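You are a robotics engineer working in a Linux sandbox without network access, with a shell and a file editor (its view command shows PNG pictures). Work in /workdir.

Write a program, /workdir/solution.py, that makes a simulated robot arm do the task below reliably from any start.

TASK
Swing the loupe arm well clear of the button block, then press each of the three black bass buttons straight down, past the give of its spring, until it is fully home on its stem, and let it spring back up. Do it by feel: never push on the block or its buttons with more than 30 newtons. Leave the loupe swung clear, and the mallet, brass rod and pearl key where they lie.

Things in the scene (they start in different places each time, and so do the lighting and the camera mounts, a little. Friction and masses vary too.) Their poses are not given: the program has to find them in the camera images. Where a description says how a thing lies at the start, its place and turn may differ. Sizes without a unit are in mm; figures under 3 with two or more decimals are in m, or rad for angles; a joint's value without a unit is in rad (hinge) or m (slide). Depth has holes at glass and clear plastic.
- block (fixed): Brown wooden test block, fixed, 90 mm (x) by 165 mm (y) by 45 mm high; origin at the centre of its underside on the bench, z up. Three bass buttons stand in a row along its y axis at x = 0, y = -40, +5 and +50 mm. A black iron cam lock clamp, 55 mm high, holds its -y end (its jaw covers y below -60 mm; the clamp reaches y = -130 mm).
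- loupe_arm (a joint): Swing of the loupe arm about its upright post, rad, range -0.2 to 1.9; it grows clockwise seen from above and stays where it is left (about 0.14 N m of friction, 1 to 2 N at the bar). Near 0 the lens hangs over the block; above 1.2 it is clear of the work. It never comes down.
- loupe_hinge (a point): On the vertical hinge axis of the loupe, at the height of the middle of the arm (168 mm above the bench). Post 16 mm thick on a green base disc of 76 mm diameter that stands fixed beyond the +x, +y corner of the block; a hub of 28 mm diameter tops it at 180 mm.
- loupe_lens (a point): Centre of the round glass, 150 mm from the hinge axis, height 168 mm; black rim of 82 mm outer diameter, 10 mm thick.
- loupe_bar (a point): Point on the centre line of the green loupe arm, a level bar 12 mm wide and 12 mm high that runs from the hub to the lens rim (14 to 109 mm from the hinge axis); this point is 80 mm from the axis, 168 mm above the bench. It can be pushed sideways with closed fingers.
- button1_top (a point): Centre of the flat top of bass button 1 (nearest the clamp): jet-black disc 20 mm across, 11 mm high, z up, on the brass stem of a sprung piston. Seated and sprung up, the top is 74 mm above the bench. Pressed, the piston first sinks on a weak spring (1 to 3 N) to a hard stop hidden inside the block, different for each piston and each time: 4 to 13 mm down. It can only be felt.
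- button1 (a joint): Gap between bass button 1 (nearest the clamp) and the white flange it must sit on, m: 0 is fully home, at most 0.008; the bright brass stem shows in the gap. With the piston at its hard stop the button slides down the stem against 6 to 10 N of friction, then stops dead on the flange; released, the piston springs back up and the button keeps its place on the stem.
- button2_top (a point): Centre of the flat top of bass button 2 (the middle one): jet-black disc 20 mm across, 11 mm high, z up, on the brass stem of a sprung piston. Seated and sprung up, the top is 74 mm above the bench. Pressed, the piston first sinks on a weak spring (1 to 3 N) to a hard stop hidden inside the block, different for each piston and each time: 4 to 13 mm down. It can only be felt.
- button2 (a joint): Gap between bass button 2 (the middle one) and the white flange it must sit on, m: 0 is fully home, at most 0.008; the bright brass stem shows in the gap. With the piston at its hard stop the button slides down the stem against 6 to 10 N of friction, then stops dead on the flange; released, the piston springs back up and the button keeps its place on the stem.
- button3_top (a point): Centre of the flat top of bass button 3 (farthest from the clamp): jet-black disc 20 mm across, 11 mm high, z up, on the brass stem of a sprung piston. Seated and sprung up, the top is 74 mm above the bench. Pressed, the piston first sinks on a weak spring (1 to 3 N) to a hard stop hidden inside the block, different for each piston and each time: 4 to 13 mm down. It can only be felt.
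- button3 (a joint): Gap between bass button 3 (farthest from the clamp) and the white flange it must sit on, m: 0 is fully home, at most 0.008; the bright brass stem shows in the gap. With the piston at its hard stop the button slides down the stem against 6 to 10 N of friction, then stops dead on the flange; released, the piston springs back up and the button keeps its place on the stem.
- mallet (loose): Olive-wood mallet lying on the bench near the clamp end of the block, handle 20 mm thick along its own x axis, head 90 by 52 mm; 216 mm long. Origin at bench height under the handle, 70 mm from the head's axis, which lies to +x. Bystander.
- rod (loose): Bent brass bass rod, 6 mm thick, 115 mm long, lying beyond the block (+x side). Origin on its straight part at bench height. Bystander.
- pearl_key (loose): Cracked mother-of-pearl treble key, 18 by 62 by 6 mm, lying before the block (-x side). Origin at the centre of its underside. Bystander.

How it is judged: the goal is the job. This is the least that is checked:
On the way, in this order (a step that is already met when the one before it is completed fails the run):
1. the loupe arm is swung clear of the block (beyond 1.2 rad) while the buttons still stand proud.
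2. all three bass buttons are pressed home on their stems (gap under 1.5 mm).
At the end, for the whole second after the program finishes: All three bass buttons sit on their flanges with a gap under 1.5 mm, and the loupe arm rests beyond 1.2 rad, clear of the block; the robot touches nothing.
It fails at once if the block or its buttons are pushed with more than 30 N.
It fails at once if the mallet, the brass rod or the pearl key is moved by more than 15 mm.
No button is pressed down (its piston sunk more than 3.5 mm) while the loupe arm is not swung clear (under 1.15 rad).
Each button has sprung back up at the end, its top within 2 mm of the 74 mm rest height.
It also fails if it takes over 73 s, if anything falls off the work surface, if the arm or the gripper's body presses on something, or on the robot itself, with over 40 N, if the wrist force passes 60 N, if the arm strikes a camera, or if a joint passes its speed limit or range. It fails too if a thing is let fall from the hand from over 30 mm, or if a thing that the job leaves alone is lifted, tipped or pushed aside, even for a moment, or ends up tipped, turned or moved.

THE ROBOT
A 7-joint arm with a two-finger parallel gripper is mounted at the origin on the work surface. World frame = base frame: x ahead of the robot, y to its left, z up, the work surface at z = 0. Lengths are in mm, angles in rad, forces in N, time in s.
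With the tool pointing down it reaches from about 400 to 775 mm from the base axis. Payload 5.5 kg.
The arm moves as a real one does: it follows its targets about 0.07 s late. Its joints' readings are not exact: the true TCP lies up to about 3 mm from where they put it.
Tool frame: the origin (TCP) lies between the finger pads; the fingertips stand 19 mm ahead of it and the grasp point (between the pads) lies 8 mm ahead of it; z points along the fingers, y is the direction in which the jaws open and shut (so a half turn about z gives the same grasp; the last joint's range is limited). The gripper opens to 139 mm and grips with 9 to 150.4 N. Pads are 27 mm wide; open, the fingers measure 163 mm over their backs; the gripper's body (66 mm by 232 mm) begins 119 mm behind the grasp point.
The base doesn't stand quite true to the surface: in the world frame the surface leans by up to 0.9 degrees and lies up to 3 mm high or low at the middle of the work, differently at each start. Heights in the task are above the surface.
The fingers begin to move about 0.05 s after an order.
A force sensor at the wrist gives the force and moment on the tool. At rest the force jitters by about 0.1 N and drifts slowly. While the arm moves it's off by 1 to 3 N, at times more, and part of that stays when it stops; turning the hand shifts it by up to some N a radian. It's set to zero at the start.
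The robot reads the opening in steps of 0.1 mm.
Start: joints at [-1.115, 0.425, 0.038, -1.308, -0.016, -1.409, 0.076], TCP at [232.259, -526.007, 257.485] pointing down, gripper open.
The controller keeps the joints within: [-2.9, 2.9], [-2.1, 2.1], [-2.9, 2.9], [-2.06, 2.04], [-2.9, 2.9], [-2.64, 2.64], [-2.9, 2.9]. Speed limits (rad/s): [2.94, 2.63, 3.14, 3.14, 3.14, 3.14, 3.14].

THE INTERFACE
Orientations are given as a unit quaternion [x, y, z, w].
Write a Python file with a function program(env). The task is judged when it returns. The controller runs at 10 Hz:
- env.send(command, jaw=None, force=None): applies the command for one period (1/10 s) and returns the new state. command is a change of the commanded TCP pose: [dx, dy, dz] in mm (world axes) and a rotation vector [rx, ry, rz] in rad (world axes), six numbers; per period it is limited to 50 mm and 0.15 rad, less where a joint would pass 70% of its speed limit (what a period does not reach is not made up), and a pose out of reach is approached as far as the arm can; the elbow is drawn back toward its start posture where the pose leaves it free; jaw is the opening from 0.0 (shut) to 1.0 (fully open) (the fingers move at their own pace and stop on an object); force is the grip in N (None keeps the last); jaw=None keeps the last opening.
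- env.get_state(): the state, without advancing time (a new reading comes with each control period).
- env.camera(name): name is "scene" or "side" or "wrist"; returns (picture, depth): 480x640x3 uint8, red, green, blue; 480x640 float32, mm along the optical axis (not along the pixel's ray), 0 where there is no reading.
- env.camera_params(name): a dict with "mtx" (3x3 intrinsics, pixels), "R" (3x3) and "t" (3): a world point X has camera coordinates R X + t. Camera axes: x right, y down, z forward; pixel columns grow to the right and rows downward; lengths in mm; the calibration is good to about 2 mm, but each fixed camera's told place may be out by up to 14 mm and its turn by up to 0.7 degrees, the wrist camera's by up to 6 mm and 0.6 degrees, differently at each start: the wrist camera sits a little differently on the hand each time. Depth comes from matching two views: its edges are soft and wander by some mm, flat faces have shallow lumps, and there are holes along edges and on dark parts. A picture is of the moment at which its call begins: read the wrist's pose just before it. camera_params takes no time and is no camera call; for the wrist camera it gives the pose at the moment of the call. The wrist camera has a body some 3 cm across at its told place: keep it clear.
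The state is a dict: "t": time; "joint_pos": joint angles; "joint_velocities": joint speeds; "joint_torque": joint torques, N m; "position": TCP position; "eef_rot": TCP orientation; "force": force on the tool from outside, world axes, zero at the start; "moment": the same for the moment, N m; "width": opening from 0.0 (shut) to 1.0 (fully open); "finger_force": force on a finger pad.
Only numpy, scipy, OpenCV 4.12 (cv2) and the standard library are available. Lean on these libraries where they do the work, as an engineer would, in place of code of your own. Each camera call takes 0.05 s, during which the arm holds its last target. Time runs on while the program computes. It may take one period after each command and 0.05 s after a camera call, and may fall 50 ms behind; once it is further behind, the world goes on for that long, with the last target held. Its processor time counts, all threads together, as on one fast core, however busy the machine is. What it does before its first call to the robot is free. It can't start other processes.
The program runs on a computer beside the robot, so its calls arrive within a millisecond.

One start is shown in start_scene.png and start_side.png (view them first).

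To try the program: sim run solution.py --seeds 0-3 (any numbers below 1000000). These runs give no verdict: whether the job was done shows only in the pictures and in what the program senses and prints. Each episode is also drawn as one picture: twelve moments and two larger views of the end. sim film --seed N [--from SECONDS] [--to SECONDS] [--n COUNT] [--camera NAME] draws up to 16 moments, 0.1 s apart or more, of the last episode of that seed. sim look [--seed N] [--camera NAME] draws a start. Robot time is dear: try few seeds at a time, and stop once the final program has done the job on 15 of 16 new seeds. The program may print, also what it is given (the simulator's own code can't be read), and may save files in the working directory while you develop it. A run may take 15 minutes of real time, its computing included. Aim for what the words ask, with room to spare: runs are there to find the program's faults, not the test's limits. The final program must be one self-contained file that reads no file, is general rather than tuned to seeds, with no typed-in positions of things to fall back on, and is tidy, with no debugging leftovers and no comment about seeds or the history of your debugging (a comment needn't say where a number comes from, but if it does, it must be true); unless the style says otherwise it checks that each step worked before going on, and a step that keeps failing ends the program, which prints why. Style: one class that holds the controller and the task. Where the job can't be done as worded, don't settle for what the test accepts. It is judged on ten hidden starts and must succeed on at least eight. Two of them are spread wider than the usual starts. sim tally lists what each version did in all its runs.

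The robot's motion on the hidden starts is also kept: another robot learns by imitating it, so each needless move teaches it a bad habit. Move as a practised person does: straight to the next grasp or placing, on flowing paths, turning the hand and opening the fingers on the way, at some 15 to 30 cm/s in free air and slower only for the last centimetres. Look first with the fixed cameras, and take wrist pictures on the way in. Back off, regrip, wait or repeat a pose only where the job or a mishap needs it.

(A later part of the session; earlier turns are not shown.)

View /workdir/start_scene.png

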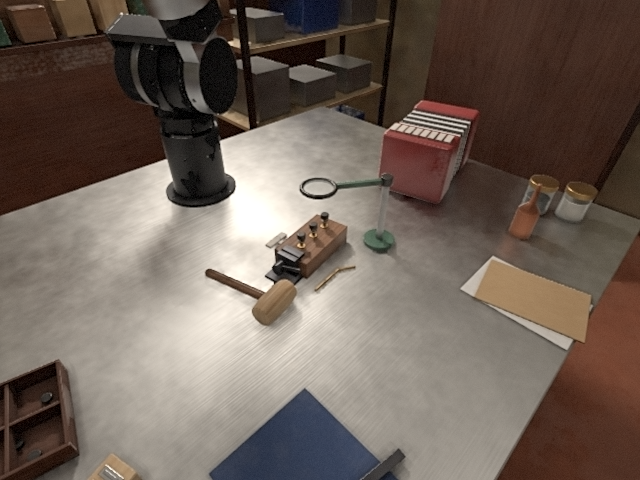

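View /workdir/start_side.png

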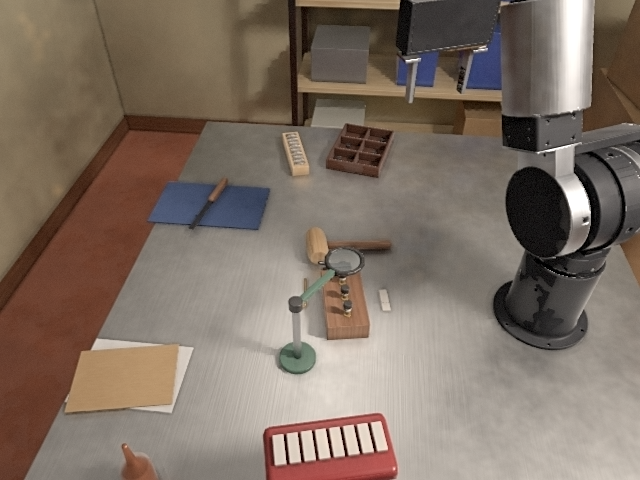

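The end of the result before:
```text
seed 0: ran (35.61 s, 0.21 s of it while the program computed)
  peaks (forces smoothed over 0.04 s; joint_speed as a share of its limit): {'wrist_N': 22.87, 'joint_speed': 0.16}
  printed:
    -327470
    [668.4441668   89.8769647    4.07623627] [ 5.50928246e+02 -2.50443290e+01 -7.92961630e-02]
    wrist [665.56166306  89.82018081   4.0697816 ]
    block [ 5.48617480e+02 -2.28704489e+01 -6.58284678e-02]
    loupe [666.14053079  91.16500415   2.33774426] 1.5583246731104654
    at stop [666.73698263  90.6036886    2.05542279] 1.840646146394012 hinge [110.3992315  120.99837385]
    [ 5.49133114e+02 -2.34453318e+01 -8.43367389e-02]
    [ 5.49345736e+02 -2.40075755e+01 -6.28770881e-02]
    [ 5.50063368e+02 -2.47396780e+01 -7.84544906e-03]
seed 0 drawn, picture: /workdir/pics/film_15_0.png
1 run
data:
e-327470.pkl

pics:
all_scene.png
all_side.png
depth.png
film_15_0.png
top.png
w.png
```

```bash
cd /workdir; cat > an1.py <<'E'
import pickle,numpy as np,cv2
np.set_printoptions(precision=2,suppress=True,linewidth=200)
L=pickle.load(open('data/e-327470.pkl','rb'))
T=[]
for tag,(img,dep),pr,s,s0 in L['pics'][1:]:
    T.append(np.vstack([img[:340,:,::-1],cv2.applyColorMap(np.clip((dep[:340]-180)*.9,0,255).astype(np.uint8),cv2.COLORMAP_TURBO)]))
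cv2.imwrite('pics/wr.png',np.vstack([np.hstack([T[0],T[1],T[2]]),np.hstack([T[3],T[5],T[6]])]))
for i,(tag,p,s) in enumerate(L['tr']):
    if tag=='stop' and i%3: continue
    print(tag,'%.2f'%s['t'],p,s['position']-p,s['force'],'%.2f'%s['width'])
E
python3 an1.py
```

View /workdir/pics/film_15_0.png

View /workdir/pics/wr.png

```text
in 0.41 [ 234.33 -523.58  257.37] [-1.69 -1.94  0.24] [-0.68 -0.64  0.29] 0.95
in 0.51 [ 240.03 -516.73  257.07] [-4.84 -4.99 -0.08] [-1.59 -0.82 -0.34] 0.77
in 0.61 [ 249.63 -505.21  256.56] [-6.96 -7.34 -0.3 ] [-2.02 -0.75 -0.23] 0.56
in 0.71 [ 263.05 -489.08  255.84] [-8.39 -9.52  0.16] [-2.54 -1.26  0.27] 0.35
in 0.81 [ 278.98 -469.95  254.99] [ -8.96 -10.69   0.87] [-2.47 -0.71 -0.34] 0.14
in 0.91 [ 294.97 -450.74  254.14] [ -8.15 -10.11   1.52] [-1.32 -0.42 -0.89] 0.02
in 1.01 [ 310.96 -431.54  253.28] [-7.81 -9.85  1.89] [-0.85  0.53 -0.35] 0.00
in 1.11 [ 326.94 -412.34  252.43] [-7.84 -9.76  1.87] [-1.7   0.52 -0.19] 0.00
in 1.21 [ 342.93 -393.14  251.58] [-7.92 -9.71  1.81] [-1.27  1.1  -0.43] 0.00
in 1.31 [ 358.91 -373.93  250.72] [-8.   -9.66  1.8 ] [-4.13  0.42 -0.59] 0.00
in 1.41 [ 374.9  -354.73  249.87] [-8.07 -9.63  1.82] [-3.15  0.84 -0.62] 0.00
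in 1.51 [ 390.88 -335.53  249.02] [-8.14 -9.59  1.84] [-2.41  0.17 -0.5 ] 0.00
in 1.61 [ 406.87 -316.33  248.17] [-8.21 -9.55  1.85] [-3.43  1.03  0.75] 0.00
in 1.71 [ 422.85 -297.12  247.31] [-8.28 -9.5   1.87] [-3.01 -0.1  -0.57] 0.00
in 1.81 [ 438.84 -277.92  246.46] [-8.5  -9.41  2.41] [-4.31 -0.1  -0.73] 0.00
in 1.91 [ 454.83 -258.72  245.61] [-8.98 -9.16  2.61] [-3.95 -1.09  0.25] 0.00
in 2.01 [ 470.81 -239.52  244.75] [-8.61 -9.33  2.68] [-4.06 -1.48  0.07] 0.00
in 2.11 [ 486.8  -220.31  243.9 ] [-8.24 -9.44  2.63] [-4.81 -0.84  0.24] 0.00
in 2.21 [ 502.78 -201.11  243.05] [-8.34 -9.37  2.62] [-6.71 -1.54  0.11] 0.00
in 2.31 [ 518.77 -181.91  242.19] [-8.4  -9.32  2.66] [-5.58 -0.58  1.19] 0.00
in 2.41 [ 534.75 -162.71  241.34] [-8.45 -9.26  2.71] [-4.93 -1.73 -0.23] 0.00
in 2.51 [ 550.74 -143.5   240.49] [-8.52 -9.2   2.76] [-6.8  -2.77 -0.88] 0.00
in 2.61 [ 566.72 -124.3   239.63] [-8.58 -9.16  2.84] [-6.32 -2.54 -0.42] 0.00
swing 2.76 [ 579.4  -108.57  238.93] [-7.27 -6.47  1.07] [-7.91 -3.37 -1.61] 0.00
swing 2.86 [591.95 -93.   238.24] [ -7.41 -10.05   2.84] [-6.14 -3.51  0.79] 0.00
swing 2.96 [604.49 -77.44 237.55] [-7.22 -9.48  2.42] [-6.45 -2.09  0.46] 0.00
swing 3.06 [617.03 -61.87 236.86] [-7.25 -9.08  2.01] [-5.88 -2.11  0.74] 0.00
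swing 3.16 [629.57 -46.31 236.17] [-7.23 -9.05  2.03] [-6.58 -2.33 -0.56] 0.00
swing 3.26 [642.11 -30.75 235.47] [-7.21 -9.07  2.15] [-5.59 -2.11  0.19] 0.00
swing 3.36 [654.05 -15.89 234.71] [-6.78 -8.48  2.15] [-6.13 -3.   -0.37] 0.00
swing 3.46 [662.21  -5.17 232.67] [-4.25 -5.12  2.09] [-5.25 -0.97  0.12] 0.00
swing 3.56 [665.59   0.91 227.45] [-1.9  -1.25  2.83] [-4.84 -1.52 -0.32] 0.00
swing 3.66 [665.3    4.59 216.71] [ 0.58 -1.1   6.38] [-5.35 -2.04  0.18] 0.00
swing 3.76 [662.3    7.3  199.84] [ 2.5  -2.06 10.95] [-4.95 -2.38  1.45] 0.00
swing 3.86 [658.49   9.97 184.02] [ 2.21 -2.8  10.62] [-5.91 -2.25 -0.32] 0.00
swing 3.96 [653.    13.09 175.28] [ 2.44 -3.3   5.24] [-6.35 -1.85 -1.66] 0.00
swing 4.06 [643.37  17.87 171.65] [ 4.51 -4.4  -0.22] [-5.27 -2.76 -0.8 ] 0.00
swing 4.16 [628.12  25.9  171.01] [ 9.16 -7.08 -2.47] [ 4.35 -4.9   1.09] 0.00
swing 4.26 [612.48  38.27 171.  ] [  9.29 -10.07  -1.31] [-1.44 -5.12 -0.6 ] 0.00
swing 4.36 [600.64  54.31 171.  ] [  7.03 -12.56   1.11] [-3.45 -5.25 -1.61] 0.00
swing 4.46 [593.52  72.94 171.  ] [  4.55 -13.85   2.5 ] [-2.89 -4.88 -0.79] 0.00
swing 4.56 [591.63  92.79 171.  ] [  1.56 -14.25   2.73] [-0.73 -5.53 -0.28] 0.00
swing 4.66 [594.48 110.51 171.  ] [ -1.19 -12.47   2.9 ] [-4.62 -6.47 -0.38] 0.00
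swing 4.76 [598.48 121.91 171.  ] [-2.09 -7.48  2.17] [-6.31 -5.06  1.64] 0.00
swing 4.86 [600.69 127.15 171.  ] [-1.37 -2.34 -0.42] [-5.65 -4.26  0.71] 0.00
swing 4.96 [601.19 128.32 171.  ] [-0.73  0.14 -1.86] [-6.61 -2.67  0.94] 0.00
swing 5.06 [601.19 128.32 171.  ] [-0.49 -0.16 -1.25] [-6.5  -2.33 -0.63] 0.00
swing 5.16 [601.19 128.32 171.  ] [-0.09 -0.8  -0.54] [-6.56 -2.63 -0.41] 0.00
swing 5.26 [601.19 128.32 171.  ] [ 0.14 -0.72  0.12] [-6.35 -2.77 -0.42] 0.00
stop 5.61 [602.3  129.73 171.  ] [-0.08 -0.72  0.45] [-6.93 -4.04  1.87] 0.00
stop 5.91 [604.45 132.44 171.  ] [-0.45 -0.66  0.04] [-6.52 -4.78  0.7 ] 0.00
stop 6.21 [606.74 135.23 171.  ] [-0.57 -0.57 -0.06] [-6.8  -4.86 -0.09] 0.00
stop 6.51 [609.09 137.95 171.  ] [-0.56 -0.53 -0.02] [-7.31 -4.81 -0.04] 0.00
stop 6.81 [611.54 140.59 171.  ] [-0.57 -0.51  0.  ] [-6.97 -4.79 -0.11] 0.00
stop 7.11 [614.08 143.13 171.  ] [-0.59 -0.5  -0.  ] [-7.23 -4.33  0.07] 0.00
stop 7.41 [616.74 145.56 171.  ] [-1.16 -1.05 -0.07] [-11.34  -7.16   2.46] 0.00
hop 7.66 [615.28 142.89 170.5 ] [ 0.1   1.53 -0.05] [-7.64 -3.14  2.25] 0.00
hop 7.76 [611.05 135.17 169.07] [ 2.23  7.02 -0.98] [-5.52 -0.05  0.06] 0.00
hop 7.86 [603.95 122.18 166.66] [ 3.34  9.95 -0.8 ] [-5.04 -0.89  0.47] 0.00
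hop 7.96 [594.   104.   163.29] [ 5.22 12.4   0.6 ] [-5.66 -0.83 -0.09] 0.00
hop 8.06 [582.21  82.43 159.28] [ 6.4  13.95  1.62] [-5.76 -1.07 -0.55] 0.00
hop 8.16 [570.76  61.49 155.4 ] [ 6.08 12.66  2.23] [-7.17 -2.65  0.01] 0.00
hop 8.26 [561.83  45.17 152.37] [4.51 8.89 2.47] [-5.92 -3.67 -0.01] 0.00
hop 8.36 [555.74  34.04 150.3 ] [2.99 5.41 2.2 ] [-7.01 -4.53  0.22] 0.00
hop 8.46 [552.65  28.38 149.25] [1.41 2.35 1.25] [-7.   -3.18  0.17] 0.00
hop 8.56 [551.91  27.02 149.  ] [0.17 0.35 0.23] [-6.51 -2.93 -0.07] 0.00
hop 8.66 [551.91  27.02 149.  ] [0.05 0.03 0.01] [-6.11 -2.39 -0.16] 0.00
hop 8.81 [552.02  26.97 145.93] [0.57 0.16 2.63] [-5.77 -2.01  0.4 ] 0.00
hop 8.91 [552.36  26.82 136.99] [1.03 0.24 6.89] [-5.9  -2.63  1.53] 0.00
hop 9.01 [552.87  26.59 123.44] [0.61 0.25 9.09] [-5.83 -2.25  1.69] 0.00
hop 9.11 [553.22  26.43 114.28] [-0.91  0.1   4.16] [-7.09 -2.45 -1.14] 0.00
hop 9.21 [553.34  26.38 111.08] [-1.75 -0.09 -0.99] [-6.92 -2.78 -1.95] 0.00
hop 9.31 [553.34  26.38 111.  ] [-1.13 -0.16 -2.04] [-5.87 -2.37 -0.16] 0.00
hop 9.41 [553.34  26.38 111.  ] [-0.99 -0.17 -1.3 ] [-6.35 -2.17  0.24] 0.00
hop 9.51 [553.34  26.38 111.  ] [-0.72 -0.13 -0.53] [-6.21 -2.15 -0.16] 0.00
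hop 9.61 [553.34  26.38 111.  ] [-0.34 -0.07 -0.12] [-5.97 -2.36  0.07] 0.00
press50 9.71 [553.34  26.38 110.7 ] [-0.19 -0.06  0.36] [-6.17 -2.33 -0.13] 0.00
press50 9.81 [553.34  26.38 110.4 ] [-0.08 -0.05  0.72] [-6.21 -2.47 -0.07] 0.00
press50 9.91 [553.34  26.38 110.1 ] [ 0.14 -0.03  1.06] [-6.23 -2.34  0.09] 0.00
press50 10.01 [553.34  26.38 109.8 ] [ 0.17 -0.02  1.  ] [-6.38 -2.26 -0.04] 0.00
press50 10.11 [553.34  26.38 109.5 ] [ 0.06 -0.03  0.63] [-6.2  -2.19  0.08] 0.00
press50 10.21 [553.34  26.38 109.2 ] [-0.01 -0.04  0.35] [-6.26 -2.09 -0.17] 0.00
press50 10.31 [553.34  26.38 108.9 ] [ 0.01 -0.04  0.26] [-6.1  -2.41 -0.1 ] 0.00
press50 10.41 [553.34  26.38 108.6 ] [ 0.07 -0.04  0.29] [-6.27 -2.15  0.03] 0.00
press50 10.51 [553.34  26.38 108.3 ] [ 0.12 -0.03  0.32] [-6.09 -2.16  0.08] 0.00
press50 10.61 [553.34  26.38 108.  ] [ 0.19 -0.02  0.35] [-6.13 -2.29  0.04] 0.00
press50 10.71 [553.34  26.38 107.7 ] [ 0.26 -0.02  0.37] [-6.08 -2.26  0.17] 0.00
press50 10.81 [553.34  26.38 107.4 ] [ 0.33 -0.    0.4 ] [-6.23 -2.28  0.24] 0.00
press50 10.91 [553.34  26.38 107.1 ] [0.37 0.01 0.42] [-5.86 -2.2   0.13] 0.00
press50 11.01 [553.34  26.38 106.8 ] [ 0.18 -0.02  0.32] [-6.11 -2.16 -0.05] 0.00
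press50 11.11 [553.34  26.38 106.5 ] [ 0.05 -0.04  0.25] [-6.26 -2.29 -0.13] 0.00
press50 11.21 [553.34  26.38 106.2 ] [-0.01 -0.04  0.21] [-6.28 -2.03 -0.17] 0.00
press50 11.31 [553.34  26.38 105.9 ] [-0.04 -0.04  0.2 ] [-6.37 -2.3  -0.13] 0.00
press50 11.41 [553.34  26.38 105.6 ] [-0.07 -0.05  0.19] [-6.21 -2.37 -0.18] 0.00
press50 11.51 [553.34  26.38 105.3 ] [-0.08 -0.06  0.18] [-6.24 -2.17 -0.33] 0.00
press50 11.61 [553.34  26.38 105.  ] [-0.09 -0.05  0.17] [-6.35 -2.18 -0.03] 0.00
press50 11.71 [553.34  26.38 104.7 ] [-0.1  -0.06  0.17] [-6.21 -2.18  0.07] 0.00
press50 11.81 [553.34  26.38 104.4 ] [-0.1  -0.06  0.17] [-6.15 -2.17  0.08] 0.00
press50 11.91 [553.34  26.38 104.1 ] [-0.1  -0.05  0.17] [-5.96 -2.22  0.07] 0.00
press50 12.01 [553.34  26.38 103.8 ] [-0.1  -0.05  0.16] [-6.   -2.34 -0.28] 0.00
press50 12.11 [553.34  26.38 103.5 ] [-0.11 -0.06  0.17] [-5.97 -2.23 -0.03] 0.00
press50 12.21 [553.34  26.38 103.2 ] [-0.1  -0.06  0.17] [-6.13 -2.25  0.06] 0.00
press50 12.31 [553.34  26.38 102.9 ] [-0.1  -0.06  0.17] [-6.17 -2.08  0.  ] 0.00
press50 12.41 [553.34  26.38 102.6 ] [-0.1  -0.06  0.17] [-6.38 -1.96  0.03] 0.00
press50 12.51 [553.34  26.38 102.3 ] [-0.1  -0.05  0.17] [-6.17 -1.81  0.59] 0.00
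press50 12.61 [553.34  26.38 102.  ] [-0.1  -0.06  0.2 ] [-6.26 -1.9   0.7 ] 0.00
press50 12.71 [553.34  26.38 101.7 ] [-0.1  -0.05  0.2 ] [-6.23 -2.08  0.74] 0.00
press50 12.81 [553.34  26.38 101.4 ] [-0.1  -0.05  0.19] [-6.11 -1.7   0.8 ] 0.00
press50 12.91 [553.34  26.38 101.1 ] [-0.1  -0.05  0.18] [-6.21 -2.07  0.72] 0.00
press50 13.01 [553.34  26.38 100.8 ] [-0.1  -0.04  0.18] [-6.05 -2.19  1.01] 0.00
press50 13.11 [553.34  26.38 100.5 ] [-0.1  -0.04  0.18] [-6.12 -1.89  0.8 ] 0.00
press50 13.21 [553.34  26.38 100.2 ] [-0.1  -0.05  0.17] [-6.16 -2.06  1.  ] 0.00
press50 13.31 [553.34  26.38  99.9 ] [-0.1  -0.04  0.18] [-6.25 -2.08  0.94] 0.00
press50 13.41 [553.34  26.38  99.6 ] [-0.1  -0.04  0.17] [-6.42 -1.99  1.08] 0.00
press50 13.51 [553.34  26.38  99.3 ] [-0.1  -0.04  0.18] [-6.54 -1.76  1.14] 0.00
press50 13.61 [553.34  26.38  99.  ] [-0.1  -0.03  0.18] [-6.44 -1.81  1.1 ] 0.00
press50 13.71 [553.34  26.38  98.7 ] [-0.1  -0.03  0.17] [-6.49 -1.96  1.09] 0.00
press50 13.81 [553.34  26.38  98.4 ] [-0.1  -0.03  0.17] [-6.54 -1.9   1.14] 0.00
press50 13.91 [553.34  26.38  98.1 ] [-0.1  -0.03  0.17] [-6.49 -1.76  1.37] 0.00
press50 14.01 [553.34  26.38  97.8 ] [-0.11 -0.04  0.17] [-6.58 -1.64  1.38] 0.00
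press50 14.11 [553.34  26.38  97.5 ] [-0.1  -0.03  0.17] [-6.51 -1.55  1.37] 0.00
press50 14.21 [553.34  26.38  97.2 ] [-0.1  -0.02  0.17] [-6.43 -1.58  1.51] 0.00
press50 14.31 [553.34  26.38  96.9 ] [-0.1  -0.02  0.17] [-6.55 -1.5   1.49] 0.00
press50 14.41 [553.34  26.38  96.6 ] [-0.11 -0.02  0.17] [-6.45 -1.58  1.56] 0.00
press50 14.51 [553.34  26.38  96.3 ] [-0.1  -0.02  0.17] [-6.48 -1.46  1.68] 0.00
press50 14.61 [553.34  26.38  96.  ] [-0.11 -0.02  0.17] [-6.52 -1.64  1.52] 0.00
press50 14.71 [553.34  26.38  95.7 ] [-0.1  -0.02  0.18] [-6.49 -1.47  1.46] 0.00
press50 14.81 [553.34  26.38  95.4 ] [-0.1  -0.02  0.17] [-6.37 -1.28  1.68] 0.00
press50 14.91 [553.34  26.38  95.1 ] [-0.1  -0.02  0.18] [-6.9  -1.17  4.15] 0.00
press50 15.01 [553.34  26.38  94.8 ] [-0.07 -0.02  0.4 ] [-8.19 -0.89  7.93] 0.00
press50 15.11 [553.34  26.38  94.5 ] [-0.07 -0.01  0.51] [-8.15 -0.75  7.99] 0.00
press50 15.21 [553.34  26.38  94.2 ] [-0.07 -0.02  0.51] [-8.25 -0.97  7.97] 0.00
press50 15.31 [553.34  26.38  93.9 ] [-0.07 -0.01  0.5 ] [-8.23 -0.91  7.91] 0.00
press50 15.41 [553.34  26.38  93.6 ] [-0.07 -0.01  0.5 ] [-8.12 -1.04  8.09] 0.00
press50 15.51 [553.34  26.38  93.3 ] [-0.07 -0.01  0.49] [-8.22 -0.96  7.92] 0.00
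press50 15.61 [553.34  26.38  93.  ] [-0.08 -0.    0.49] [-8.07 -0.98  7.89] 0.00
press50 15.71 [553.34  26.38  92.7 ] [-0.08  0.    0.49] [-7.84 -0.75  8.06] 0.00
press50 15.81 [553.34  26.38  92.4 ] [-0.07  0.    0.49] [-8.02 -0.85  7.92] 0.00
press50 15.91 [553.34  26.38  92.1 ] [-0.08  0.    0.49] [-8.08 -0.51  7.81] 0.00
press50 16.01 [553.34  26.38  91.8 ] [-0.08  0.01  0.49] [-8.18 -0.56  8.08] 0.00
press50 16.11 [553.34  26.38  91.5 ] [-0.08  0.01  0.49] [-8.12 -0.66  7.94] 0.00
press50 16.21 [553.34  26.38  91.2 ] [-0.07  0.    0.49] [-8.13 -0.77  7.83] 0.00
press50 16.31 [553.34  26.38  90.9 ] [-0.08  0.01  0.49] [-8.19 -0.85  8.04] 0.00
press50 16.41 [553.34  26.38  90.6 ] [-0.08  0.02  0.49] [-8.35 -0.77  8.08] 0.00
press50 16.51 [553.34  26.38  90.3 ] [-0.08  0.02  0.49] [-8.08 -0.54  7.95] 0.00
press50 16.61 [553.34  26.38  90.  ] [-0.08  0.02  0.49] [-8.02 -0.59  7.83] 0.00
press50 16.71 [553.34  26.38  89.7 ] [-0.08  0.02  0.49] [-8.14 -0.45  7.91] 0.00
press50 16.81 [553.34  26.38  89.4 ] [-0.07  0.02  0.49] [-8.19 -0.48  7.85] 0.00
press50 16.91 [553.34  26.38  89.1 ] [-0.08  0.03  0.48] [-7.92 -0.72  7.91] 0.00
press50 17.01 [553.34  26.38  88.8 ] [-0.09  0.03  0.48] [-8.   -0.88  7.93] 0.00
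press50 17.11 [553.34  26.38  88.5 ] [-0.07  0.03  0.49] [-8.09 -0.59  8.28] 0.00
press50 17.21 [553.34  26.38  88.2 ] [-0.08  0.03  0.48] [-8.03 -0.67  7.84] 0.00
press50 17.31 [553.34  26.38  87.9 ] [-0.08  0.03  0.48] [-8.29 -0.71  7.84] 0.00
press50 17.41 [553.34  26.38  87.6 ] [-0.07  0.03  0.58] [-9.05 -0.16 14.33] 0.00
press50 17.51 [553.34  26.38  87.6 ] [-0.07  0.03  0.57] [-9.51 -0.29 15.25] 0.00
press50 17.61 [553.34  26.38  87.6 ] [-0.06  0.03  0.58] [-9.53 -0.12 14.8 ] 0.00
press50 17.71 [553.34  26.38  87.6 ] [-0.07  0.03  0.57] [-9.47 -0.38 14.3 ] 0.00
hop 17.81 [553.34  26.37  90.68] [-0.13  0.05 -2.43] [-6.14 -0.77  5.18] 0.00
hop 17.91 [553.34  26.26  99.61] [-1.43  0.09 -8.1 ] [-5.52 -1.77 -1.04] 0.00
hop 18.01 [553.21  24.79 112.62] [ -1.79   1.37 -10.23] [-6.98 -1.23 -1.66] 0.00
hop 18.11 [552.78  19.68 120.47] [ 0.49  3.95 -4.07] [-6.   -1.27  1.04] 0.00
hop 18.21 [551.84   8.53 124.81] [ 1.67  8.21 -0.4 ] [-6.43 -0.97  0.51] 0.00
hop 18.31 [550.6   -6.04 127.22] [ 1.23  9.23 -0.26] [-6.07 -1.76  0.34] 0.00
hop 18.41 [549.83 -15.15 128.53] [ 0.19  3.3  -0.72] [-6.58 -3.7   0.58] 0.00
hop 18.51 [549.56 -18.35 128.98] [-0.52 -1.2  -0.73] [-6.49 -3.54 -0.05] 0.00
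hop 18.61 [549.55 -18.46 129.  ] [-0.47 -2.02 -0.41] [-6.09 -1.59 -0.02] 0.00
hop 18.71 [549.55 -18.46 129.  ] [-0.38 -1.53 -0.24] [-6.17 -2.13  0.08] 0.00
hop 18.86 [549.57 -18.56 125.94] [-0.06 -0.34  2.75] [-6.32 -1.64  0.38] 0.00
hop 18.96 [549.62 -18.82 117.47] [1.32 0.07 7.55] [-5.49 -1.83  1.55] 0.00
hop 19.06 [549.65 -18.98 112.08] [0.18 0.33 4.2 ] [-6.57 -2.43 -0.44] 0.00
hop 19.16 [549.66 -19.02 111.  ] [-1.05  0.33 -0.56] [-6.9  -2.23 -1.02] 0.00
hop 19.26 [549.66 -19.02 111.  ] [-0.82  0.31 -1.27] [-6.33 -1.94 -0.3 ] 0.00
hop 19.36 [549.66 -19.02 111.  ] [-0.67  0.36 -1.04] [-6.51 -2.18 -0.47] 0.00
hop 19.46 [549.66 -19.02 111.  ] [-0.4   0.57 -0.57] [-6.31 -1.99 -0.05] 0.00
press5 19.56 [549.66 -19.02 110.5 ] [-0.01  0.55  0.23] [-5.94 -2.09  0.16] 0.00
press5 19.66 [549.66 -19.02 110.  ] [0.15 0.39 0.53] [-6.15 -1.77  0.11] 0.00
press5 19.76 [549.66 -19.02 109.5 ] [0.14 0.26 0.75] [-6.13 -2.03  0.03] 0.00
press5 19.86 [549.66 -19.02 109.  ] [0.21 0.21 1.  ] [-6.14 -2.14  0.09] 0.00
press5 19.96 [549.66 -19.02 108.5 ] [0.27 0.15 1.17] [-6.12 -2.13  0.42] 0.00
press5 20.06 [549.66 -19.02 108.  ] [0.16 0.05 0.92] [-6.02 -2.06 -0.13] 0.00
press5 20.16 [549.66 -19.02 107.5 ] [-0.01  0.01  0.55] [-6.06 -2.24  0.05] 0.00
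press5 20.26 [549.66 -19.02 107.  ] [-0.09 -0.02  0.35] [-6.06 -2.11  0.03] 0.00
press5 20.36 [549.66 -19.02 106.5 ] [-0.1  -0.03  0.31] [-6.3  -2.23 -0.11] 0.00
press5 20.46 [549.66 -19.02 106.  ] [-0.09 -0.04  0.32] [-6.08 -2.2  -0.05] 0.00
press5 20.56 [549.66 -19.02 105.5 ] [-0.09 -0.05  0.31] [-5.91 -2.2  -0.03] 0.00
press5 20.66 [549.66 -19.02 105.  ] [-0.1  -0.04  0.29] [-5.9  -2.22 -0.22] 0.00
press5 20.76 [549.66 -19.02 104.5 ] [-0.11 -0.05  0.28] [-6.05 -2.13 -0.11] 0.00
press5 20.86 [549.66 -19.02 104.  ] [-0.11 -0.06  0.28] [-6.01 -2.28  0.18] 0.00
press5 20.96 [549.66 -19.02 103.5 ] [-0.11 -0.06  0.28] [-6.05 -2.18  0.04] 0.00
press5 21.06 [549.66 -19.02 103.  ] [-0.11 -0.06  0.28] [-6.2  -2.28  0.03] 0.00
press5 21.16 [549.66 -19.02 102.5 ] [-0.11 -0.06  0.28] [-6.06 -2.17  0.11] 0.00
press5 21.26 [549.66 -19.02 102.  ] [-0.11 -0.07  0.28] [-5.97 -2.16  0.23] 0.00
press5 21.36 [549.66 -19.02 101.5 ] [-0.11 -0.08  0.28] [-6.21 -1.98  0.4 ] 0.00
press5 21.46 [549.66 -19.02 101.  ] [-0.1  -0.09  0.29] [-6.22 -1.85 -0.01] 0.00
press5 21.56 [549.66 -19.02 100.5 ] [-0.1  -0.09  0.28] [-6.21 -1.9  -0.1 ] 0.00
press5 21.66 [549.66 -19.02 100.  ] [-0.11 -0.1   0.28] [-6.15 -1.86 -0.19] 0.00
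press5 21.76 [549.66 -19.02  99.5 ] [-0.1  -0.11  0.3 ] [-6.17 -1.67  0.67] 0.00
press5 21.86 [549.66 -19.02  99.  ] [-0.1  -0.11  0.31] [-6.13 -1.94  0.86] 0.00
press5 21.96 [549.66 -19.02  98.5 ] [-0.1  -0.11  0.31] [-6.19 -1.5   0.85] 0.00
press5 22.06 [549.66 -19.02  98.  ] [-0.1  -0.11  0.31] [-6.4  -1.58  1.04] 0.00
press5 22.16 [549.66 -19.02  97.5 ] [-0.1  -0.11  0.3 ] [-6.54 -1.36  0.8 ] 0.00
press5 22.26 [549.66 -19.02  97.  ] [-0.1  -0.11  0.3 ] [-6.54 -1.25  1.06] 0.00
press5 22.36 [549.66 -19.02  96.5 ] [-0.1  -0.12  0.3 ] [-6.56 -0.78  1.1 ] 0.00
press5 22.46 [549.66 -19.02  96.  ] [-0.1  -0.13  0.3 ] [-6.51 -0.51  1.14] 0.00
press5 22.56 [549.66 -19.02  95.5 ] [-0.09 -0.1   0.29] [-6.45 -1.43  1.21] 0.00
press5 22.66 [549.66 -19.02  95.  ] [-0.09 -0.09  0.29] [-6.61 -1.65  1.3 ] 0.00
press5 22.76 [549.66 -19.02  94.5 ] [-0.09 -0.07  0.29] [-6.66 -1.8   1.42] 0.00
press5 22.86 [549.66 -19.02  94.  ] [-0.09 -0.06  0.29] [-6.29 -1.8   1.31] 0.00
press5 22.96 [549.66 -19.02  93.5 ] [-0.09 -0.05  0.28] [-6.8  -2.04  1.36] 0.00
press5 23.06 [549.66 -19.02  93.  ] [-0.09 -0.05  0.28] [-6.79 -2.65  1.75] 0.00
press5 23.16 [549.66 -19.02  92.5 ] [-0.08 -0.04  0.39] [-8.   -1.91  8.93] 0.00
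press5 23.26 [549.66 -19.02  92.  ] [-0.06 -0.05  0.62] [-8.66 -1.72  9.11] 0.00
press5 23.36 [549.66 -19.02  91.5 ] [-0.06 -0.04  0.67] [-8.49 -1.94  9.  ] 0.00
press5 23.46 [549.66 -19.02  91.  ] [-0.06 -0.03  0.65] [-8.54 -2.04  9.11] 0.00
press5 23.56 [549.66 -19.02  90.5 ] [-0.06 -0.03  0.63] [-8.29 -2.03  9.  ] 0.00
press5 23.66 [549.66 -19.02  90.  ] [-0.06 -0.02  0.63] [-8.7  -2.26  8.86] 0.00
press5 23.76 [549.66 -19.02  89.5 ] [-0.06 -0.02  0.63] [-8.56 -2.15  9.03] 0.00
press5 23.86 [549.66 -19.02  89.  ] [-0.06 -0.01  0.62] [-8.47 -2.21  8.88] 0.00
press5 23.96 [549.66 -19.02  88.5 ] [-0.07 -0.01  0.62] [-8.29 -2.15  8.83] 0.00
press5 24.06 [549.66 -19.02  88.  ] [-0.06 -0.    0.61] [-8.6  -2.22  8.59] 0.00
press5 24.16 [549.66 -19.02  87.5 ] [-0.07 -0.    0.61] [-8.52 -2.26  9.05] 0.00
press5 24.26 [549.66 -19.02  87.  ] [-0.03 -0.01  0.94] [-11.07  -1.36  22.32] 0.00
hop 24.36 [549.66 -19.03  90.55] [-0.09  0.02 -2.51] [-7.07 -2.44  7.73] 0.00
hop 24.46 [549.65 -19.16 100.01] [-1.29  0.22 -8.5 ] [-6.26 -2.47 -0.93] 0.00
hop 24.56 [549.54 -20.88 112.95] [ -1.65   1.47 -10.24] [-6.49 -1.48 -0.09] 0.00
hop 24.66 [549.19 -26.4  120.45] [ 0.62  3.88 -3.81] [-5.91 -0.68  1.67] 0.00
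hop 24.76 [548.45 -38.24 124.74] [ 1.69  8.25 -0.35] [-6.49 -1.09  0.63] 0.00
hop 24.86 [547.55 -52.55 127.22] [ 1.13  9.15 -0.36] [-5.58 -1.11 -0.62] 0.00
hop 24.96 [547.01 -61.12 128.56] [ 0.2   2.99 -0.19] [-6.35 -3.14 -0.03] 0.00
hop 25.06 [546.83 -63.93 129.  ] [-0.23 -1.44  0.21] [-6.08 -3.56  0.01] 0.00
hop 25.16 [546.83 -63.93 129.  ] [-0.31 -2.09  0.34] [-6.1  -2.15 -0.05] 0.00
hop 25.31 [547.32 -64.06 125.97] [-0.59 -0.94  2.72] [-6.56 -2.08  0.92] 0.00
hop 25.41 [548.68 -64.44 117.58] [ 0.06 -0.11  6.55] [-6.03 -1.43  1.2 ] 0.00
hop 25.51 [549.57 -64.69 112.13] [-0.59  0.63  3.14] [-5.85 -2.77 -0.78] 0.00
hop 25.61 [549.75 -64.74 111.  ] [-1.25  0.91 -1.38] [-6.02 -2.3  -1.44] 0.00
hop 25.71 [549.75 -64.74 111.  ] [-0.9   0.71 -1.8 ] [-6.49 -2.1  -0.23] 0.00
hop 25.81 [549.75 -64.74 111.  ] [-0.57  0.48 -1.09] [-6.25 -2.19  0.26] 0.00
hop 25.91 [549.75 -64.74 111.  ] [-0.21  0.37 -0.36] [-6.17 -2.1   0.27] 0.00
press-40 26.01 [549.75 -64.74 110.6 ] [0.06 0.3  0.28] [-6.13 -2.24  0.38] 0.00
press-40 26.11 [549.75 -64.74 110.2 ] [0.05 0.21 0.44] [-5.99 -2.28  0.33] 0.00
press-40 26.21 [549.75 -64.74 109.8 ] [0.07 0.09 0.62] [-6.18 -2.31 -0.02] 0.00
press-40 26.31 [549.75 -64.74 109.4 ] [0.14 0.02 0.82] [-6.14 -2.27 -0.13] 0.00
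press-40 26.41 [549.75 -64.74 109.  ] [ 0.22 -0.01  1.03] [-6.18 -2.31  0.04] 0.00
press-40 26.51 [549.75 -64.74 108.6 ] [ 0.19 -0.03  0.95] [-6.18 -2.14  0.18] 0.00
press-40 26.61 [549.75 -64.74 108.2 ] [ 0.04 -0.04  0.61] [-6.27 -2.2   0.16] 0.00
press-40 26.71 [549.75 -64.74 107.8 ] [-0.07 -0.04  0.35] [-6.29 -2.2  -0.22] 0.00
press-40 26.81 [549.75 -64.74 107.4 ] [-0.1  -0.05  0.26] [-6.26 -2.37 -0.12] 0.00
press-40 26.91 [549.75 -64.74 107.  ] [-0.09 -0.05  0.26] [-6.24 -2.12 -0.12] 0.00
press-40 27.01 [549.75 -64.74 106.6 ] [-0.09 -0.06  0.26] [-6.19 -2.35  0.08] 0.00
press-40 27.11 [549.75 -64.74 106.2 ] [-0.1  -0.05  0.25] [-5.88 -2.06 -0.12] 0.00
press-40 27.21 [549.75 -64.74 105.8 ] [-0.11 -0.06  0.24] [-6.29 -2.16 -0.05] 0.00
press-40 27.31 [549.75 -64.74 105.4 ] [-0.11 -0.06  0.23] [-5.95 -2.13 -0.3 ] 0.00
press-40 27.41 [549.75 -64.74 105.  ] [-0.11 -0.05  0.23] [-6.05 -2.2   0.03] 0.00
press-40 27.51 [549.75 -64.74 104.6 ] [-0.11 -0.05  0.23] [-5.84 -1.88  0.24] 0.00
press-40 27.61 [549.75 -64.74 104.2 ] [-0.11 -0.06  0.23] [-6.13 -2.02  0.18] 0.00
press-40 27.71 [549.75 -64.74 103.8 ] [-0.11 -0.06  0.23] [-6.29 -2.01  0.17] 0.00
press-40 27.81 [549.75 -64.74 103.4 ] [-0.11 -0.06  0.22] [-6.09 -2.06  0.17] 0.00
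press-40 27.91 [549.75 -64.74 103.  ] [-0.12 -0.06  0.22] [-6.07 -2.27 -0.03] 0.00
press-40 28.01 [549.75 -64.74 102.6 ] [-0.11 -0.06  0.23] [-6.27 -2.19  0.04] 0.00
press-40 28.11 [549.75 -64.74 102.2 ] [-0.11 -0.06  0.22] [-6.23 -2.14  0.02] 0.00
press-40 28.21 [549.75 -64.74 101.8 ] [-0.11 -0.05  0.22] [-6.28 -1.89 -0.  ] 0.00
press-40 28.31 [549.75 -64.74 101.4 ] [-0.11 -0.05  0.23] [-6.28 -2.09  0.03] 0.00
press-40 28.41 [549.75 -64.74 101.  ] [-0.11 -0.06  0.22] [-6.16 -2.22  0.2 ] 0.00
press-40 28.51 [549.75 -64.74 100.6 ] [-0.11 -0.05  0.22] [-6.18 -2.25  0.07] 0.00
press-40 28.61 [549.75 -64.74 100.2 ] [-0.1  -0.06  0.22] [-6.1  -2.11  0.39] 0.00
press-40 28.71 [549.75 -64.74  99.8 ] [-0.11 -0.06  0.25] [-6.12 -1.86  0.66] 0.00
press-40 28.81 [549.75 -64.74  99.4 ] [-0.1  -0.05  0.26] [-6.2  -1.86  0.88] 0.00
press-40 28.91 [549.75 -64.74  99.  ] [-0.1  -0.05  0.25] [-6.34 -1.87  0.86] 0.00
press-40 29.01 [549.75 -64.74  98.6 ] [-0.1  -0.05  0.23] [-6.14 -1.84  1.  ] 0.00
press-40 29.11 [549.75 -64.74  98.2 ] [-0.11 -0.05  0.23] [-6.3  -1.91  1.08] 0.00
press-40 29.21 [549.75 -64.74  97.8 ] [-0.11 -0.05  0.23] [-6.33 -2.03  0.98] 0.00
press-40 29.31 [549.75 -64.74  97.4 ] [-0.11 -0.04  0.23] [-6.51 -1.81  1.16] 0.00
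press-40 29.41 [549.75 -64.74  97.  ] [-0.11 -0.04  0.23] [-6.46 -1.88  1.23] 0.00
press-40 29.51 [549.75 -64.74  96.6 ] [-0.11 -0.04  0.23] [-6.51 -1.41  1.  ] 0.00
press-40 29.61 [549.75 -64.74  96.2 ] [-0.1  -0.05  0.23] [-6.51 -1.22  0.91] 0.00
press-40 29.71 [549.75 -64.74  95.8 ] [-0.1  -0.04  0.23] [-6.3  -1.3   0.97] 0.00
press-40 29.81 [549.75 -64.74  95.4 ] [-0.11 -0.05  0.23] [-6.43 -0.84  1.3 ] 0.00
press-40 29.91 [549.75 -64.74  95.  ] [-0.11 -0.05  0.23] [-6.39 -0.82  1.04] 0.00
press-40 30.01 [549.75 -64.74  94.6 ] [-0.1  -0.05  0.23] [-6.41 -0.76  1.33] 0.00
press-40 30.11 [549.75 -64.74  94.2 ] [-0.11 -0.05  0.23] [-6.58 -0.83  1.51] 0.00
press-40 30.21 [549.75 -64.74  93.8 ] [-0.11 -0.06  0.24] [-6.52 -0.59  1.59] 0.00
press-40 30.31 [549.75 -64.74  93.4 ] [-0.1  -0.07  0.23] [-6.38 -0.37  1.7 ] 0.00
press-40 30.41 [549.75 -64.74  93.  ] [-0.1  -0.08  0.24] [-6.3  -0.43  1.59] 0.00
press-40 30.51 [549.75 -64.74  92.6 ] [-0.1  -0.09  0.24] [-6.51 -0.32  1.57] 0.00
press-40 30.61 [549.75 -64.74  92.2 ] [-0.1  -0.1   0.24] [-6.5  -0.31  1.72] 0.00
press-40 30.71 [549.75 -64.74  91.8 ] [-0.1  -0.08  0.24] [-6.7  -0.61  1.83] 0.00
press-40 30.81 [549.75 -64.74  91.4 ] [-0.1  -0.07  0.23] [-6.75 -0.83  2.05] 0.00
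press-40 30.91 [549.75 -64.74  91.  ] [-0.09 -0.05  0.23] [-6.77 -1.18  2.15] 0.00
press-40 31.01 [549.75 -64.74  90.6 ] [-0.1  -0.04  0.22] [-6.72 -1.22  2.  ] 0.00
press-40 31.11 [549.75 -64.74  90.2 ] [-0.09 -0.03  0.22] [-6.82 -1.55  2.01] 0.00
press-40 31.21 [549.75 -64.74  89.8 ] [-0.09 -0.03  0.22] [-6.78 -1.58  2.18] 0.00
press-40 31.31 [549.75 -64.74  89.4 ] [-0.09 -0.01  0.22] [-6.55 -1.6   1.97] 0.00
press-40 31.41 [549.75 -64.74  89.  ] [-0.09 -0.01  0.21] [-6.81 -1.85  2.28] 0.00
press-40 31.51 [549.75 -64.74  88.6 ] [-0.09 -0.    0.21] [-7.01 -1.89  2.36] 0.00
press-40 31.61 [549.75 -64.74  88.2 ] [-0.08 -0.    0.26] [-7.74 -1.54  7.28] 0.00
press-40 31.71 [549.75 -64.74  87.8 ] [-0.06  0.01  0.42] [-8.25 -1.36  6.96] 0.00
press-40 31.81 [549.75 -64.74  87.4 ] [-0.06  0.01  0.46] [-8.16 -1.6   7.2 ] 0.00
press-40 31.91 [549.75 -64.74  87.  ] [-0.07  0.01  0.44] [-7.97 -1.54  6.92] 0.00
press-40 32.01 [549.75 -64.74  86.6 ] [-0.07  0.02  0.43] [-8.21 -1.62  7.08] 0.00
press-40 32.11 [549.75 -64.74  86.2 ] [-0.07  0.02  0.43] [-8.1  -1.68  7.  ] 0.00
press-40 32.21 [549.75 -64.74  85.8 ] [-0.07  0.03  0.43] [-8.11 -1.86  7.03] 0.00
press-40 32.31 [549.75 -64.74  85.4 ] [-0.07  0.03  0.42] [-7.92 -1.96  6.8 ] 0.00
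press-40 32.41 [549.75 -64.74  85.  ] [-0.07  0.03  0.42] [-8.23 -1.6   7.12] 0.00
press-40 32.51 [549.75 -64.74  84.6 ] [-0.07  0.04  0.41] [-8.21 -1.75  6.91] 0.00
press-40 32.61 [549.75 -64.74  84.2 ] [-0.07  0.04  0.41] [-8.27 -2.18  7.06] 0.00
press-40 32.71 [549.75 -64.74  83.8 ] [-0.07  0.03  0.41] [-8.15 -1.64  7.06] 0.00
press-40 32.81 [549.75 -64.74  83.4 ] [-0.07  0.04  0.41] [-8.27 -1.55  7.2 ] 0.00
press-40 32.91 [549.75 -64.74  83.  ] [-0.08  0.03  0.41] [-8.35 -1.51  7.08] 0.00
press-40 33.01 [549.75 -64.74  82.6 ] [-0.08  0.04  0.41] [-8.5  -1.46  7.15] 0.00
press-40 33.11 [549.75 -64.74  82.2 ] [-0.06  0.03  0.53] [-9.55 -0.17 15.98] 0.00
press-40 33.21 [549.75 -64.74  82.2 ] [-0.05  0.02  0.51] [-10.     0.25  17.58] 0.00
press-40 33.31 [549.75 -64.74  82.2 ] [-0.06  0.02  0.51] [-10.     0.25  17.57] 0.00
press-40 33.41 [549.75 -64.74  82.2 ] [-0.05  0.02  0.51] [-9.9   0.24 17.52] 0.00
out 33.51 [549.75 -64.74  85.29] [-0.12  0.03 -2.49] [-6.94 -0.86  6.69] 0.00
out 33.61 [549.75 -64.74  94.2 ] [-1.01  0.18 -8.13] [-4.23 -2.18 -0.04] 0.00
out 33.71 [549.75 -64.74 109.21] [ -1.89   0.28 -11.78] [-6.49 -1.69 -1.09] 0.00
out 33.81 [549.75 -64.74 128.14] [ -1.32  -0.17 -12.75] [-4.36 -2.57  0.2 ] 0.00
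out 33.91 [549.75 -64.74 142.13] [ 0.03 -0.31 -7.84] [-5.24 -2.63  2.01] 0.00
out 34.01 [549.75 -64.74 150.11] [ 0.63 -0.34 -3.12] [-5.76 -2.36  2.43] 0.00
out 34.11 [549.75 -64.74 152.2 ] [ 0.45 -0.23 -0.14] [-5.84 -2.06  1.26] 0.00
out 34.21 [549.75 -64.74 152.2 ] [-0.15 -0.06  0.2 ] [-6.39 -2.04 -0.11] 0.00
```

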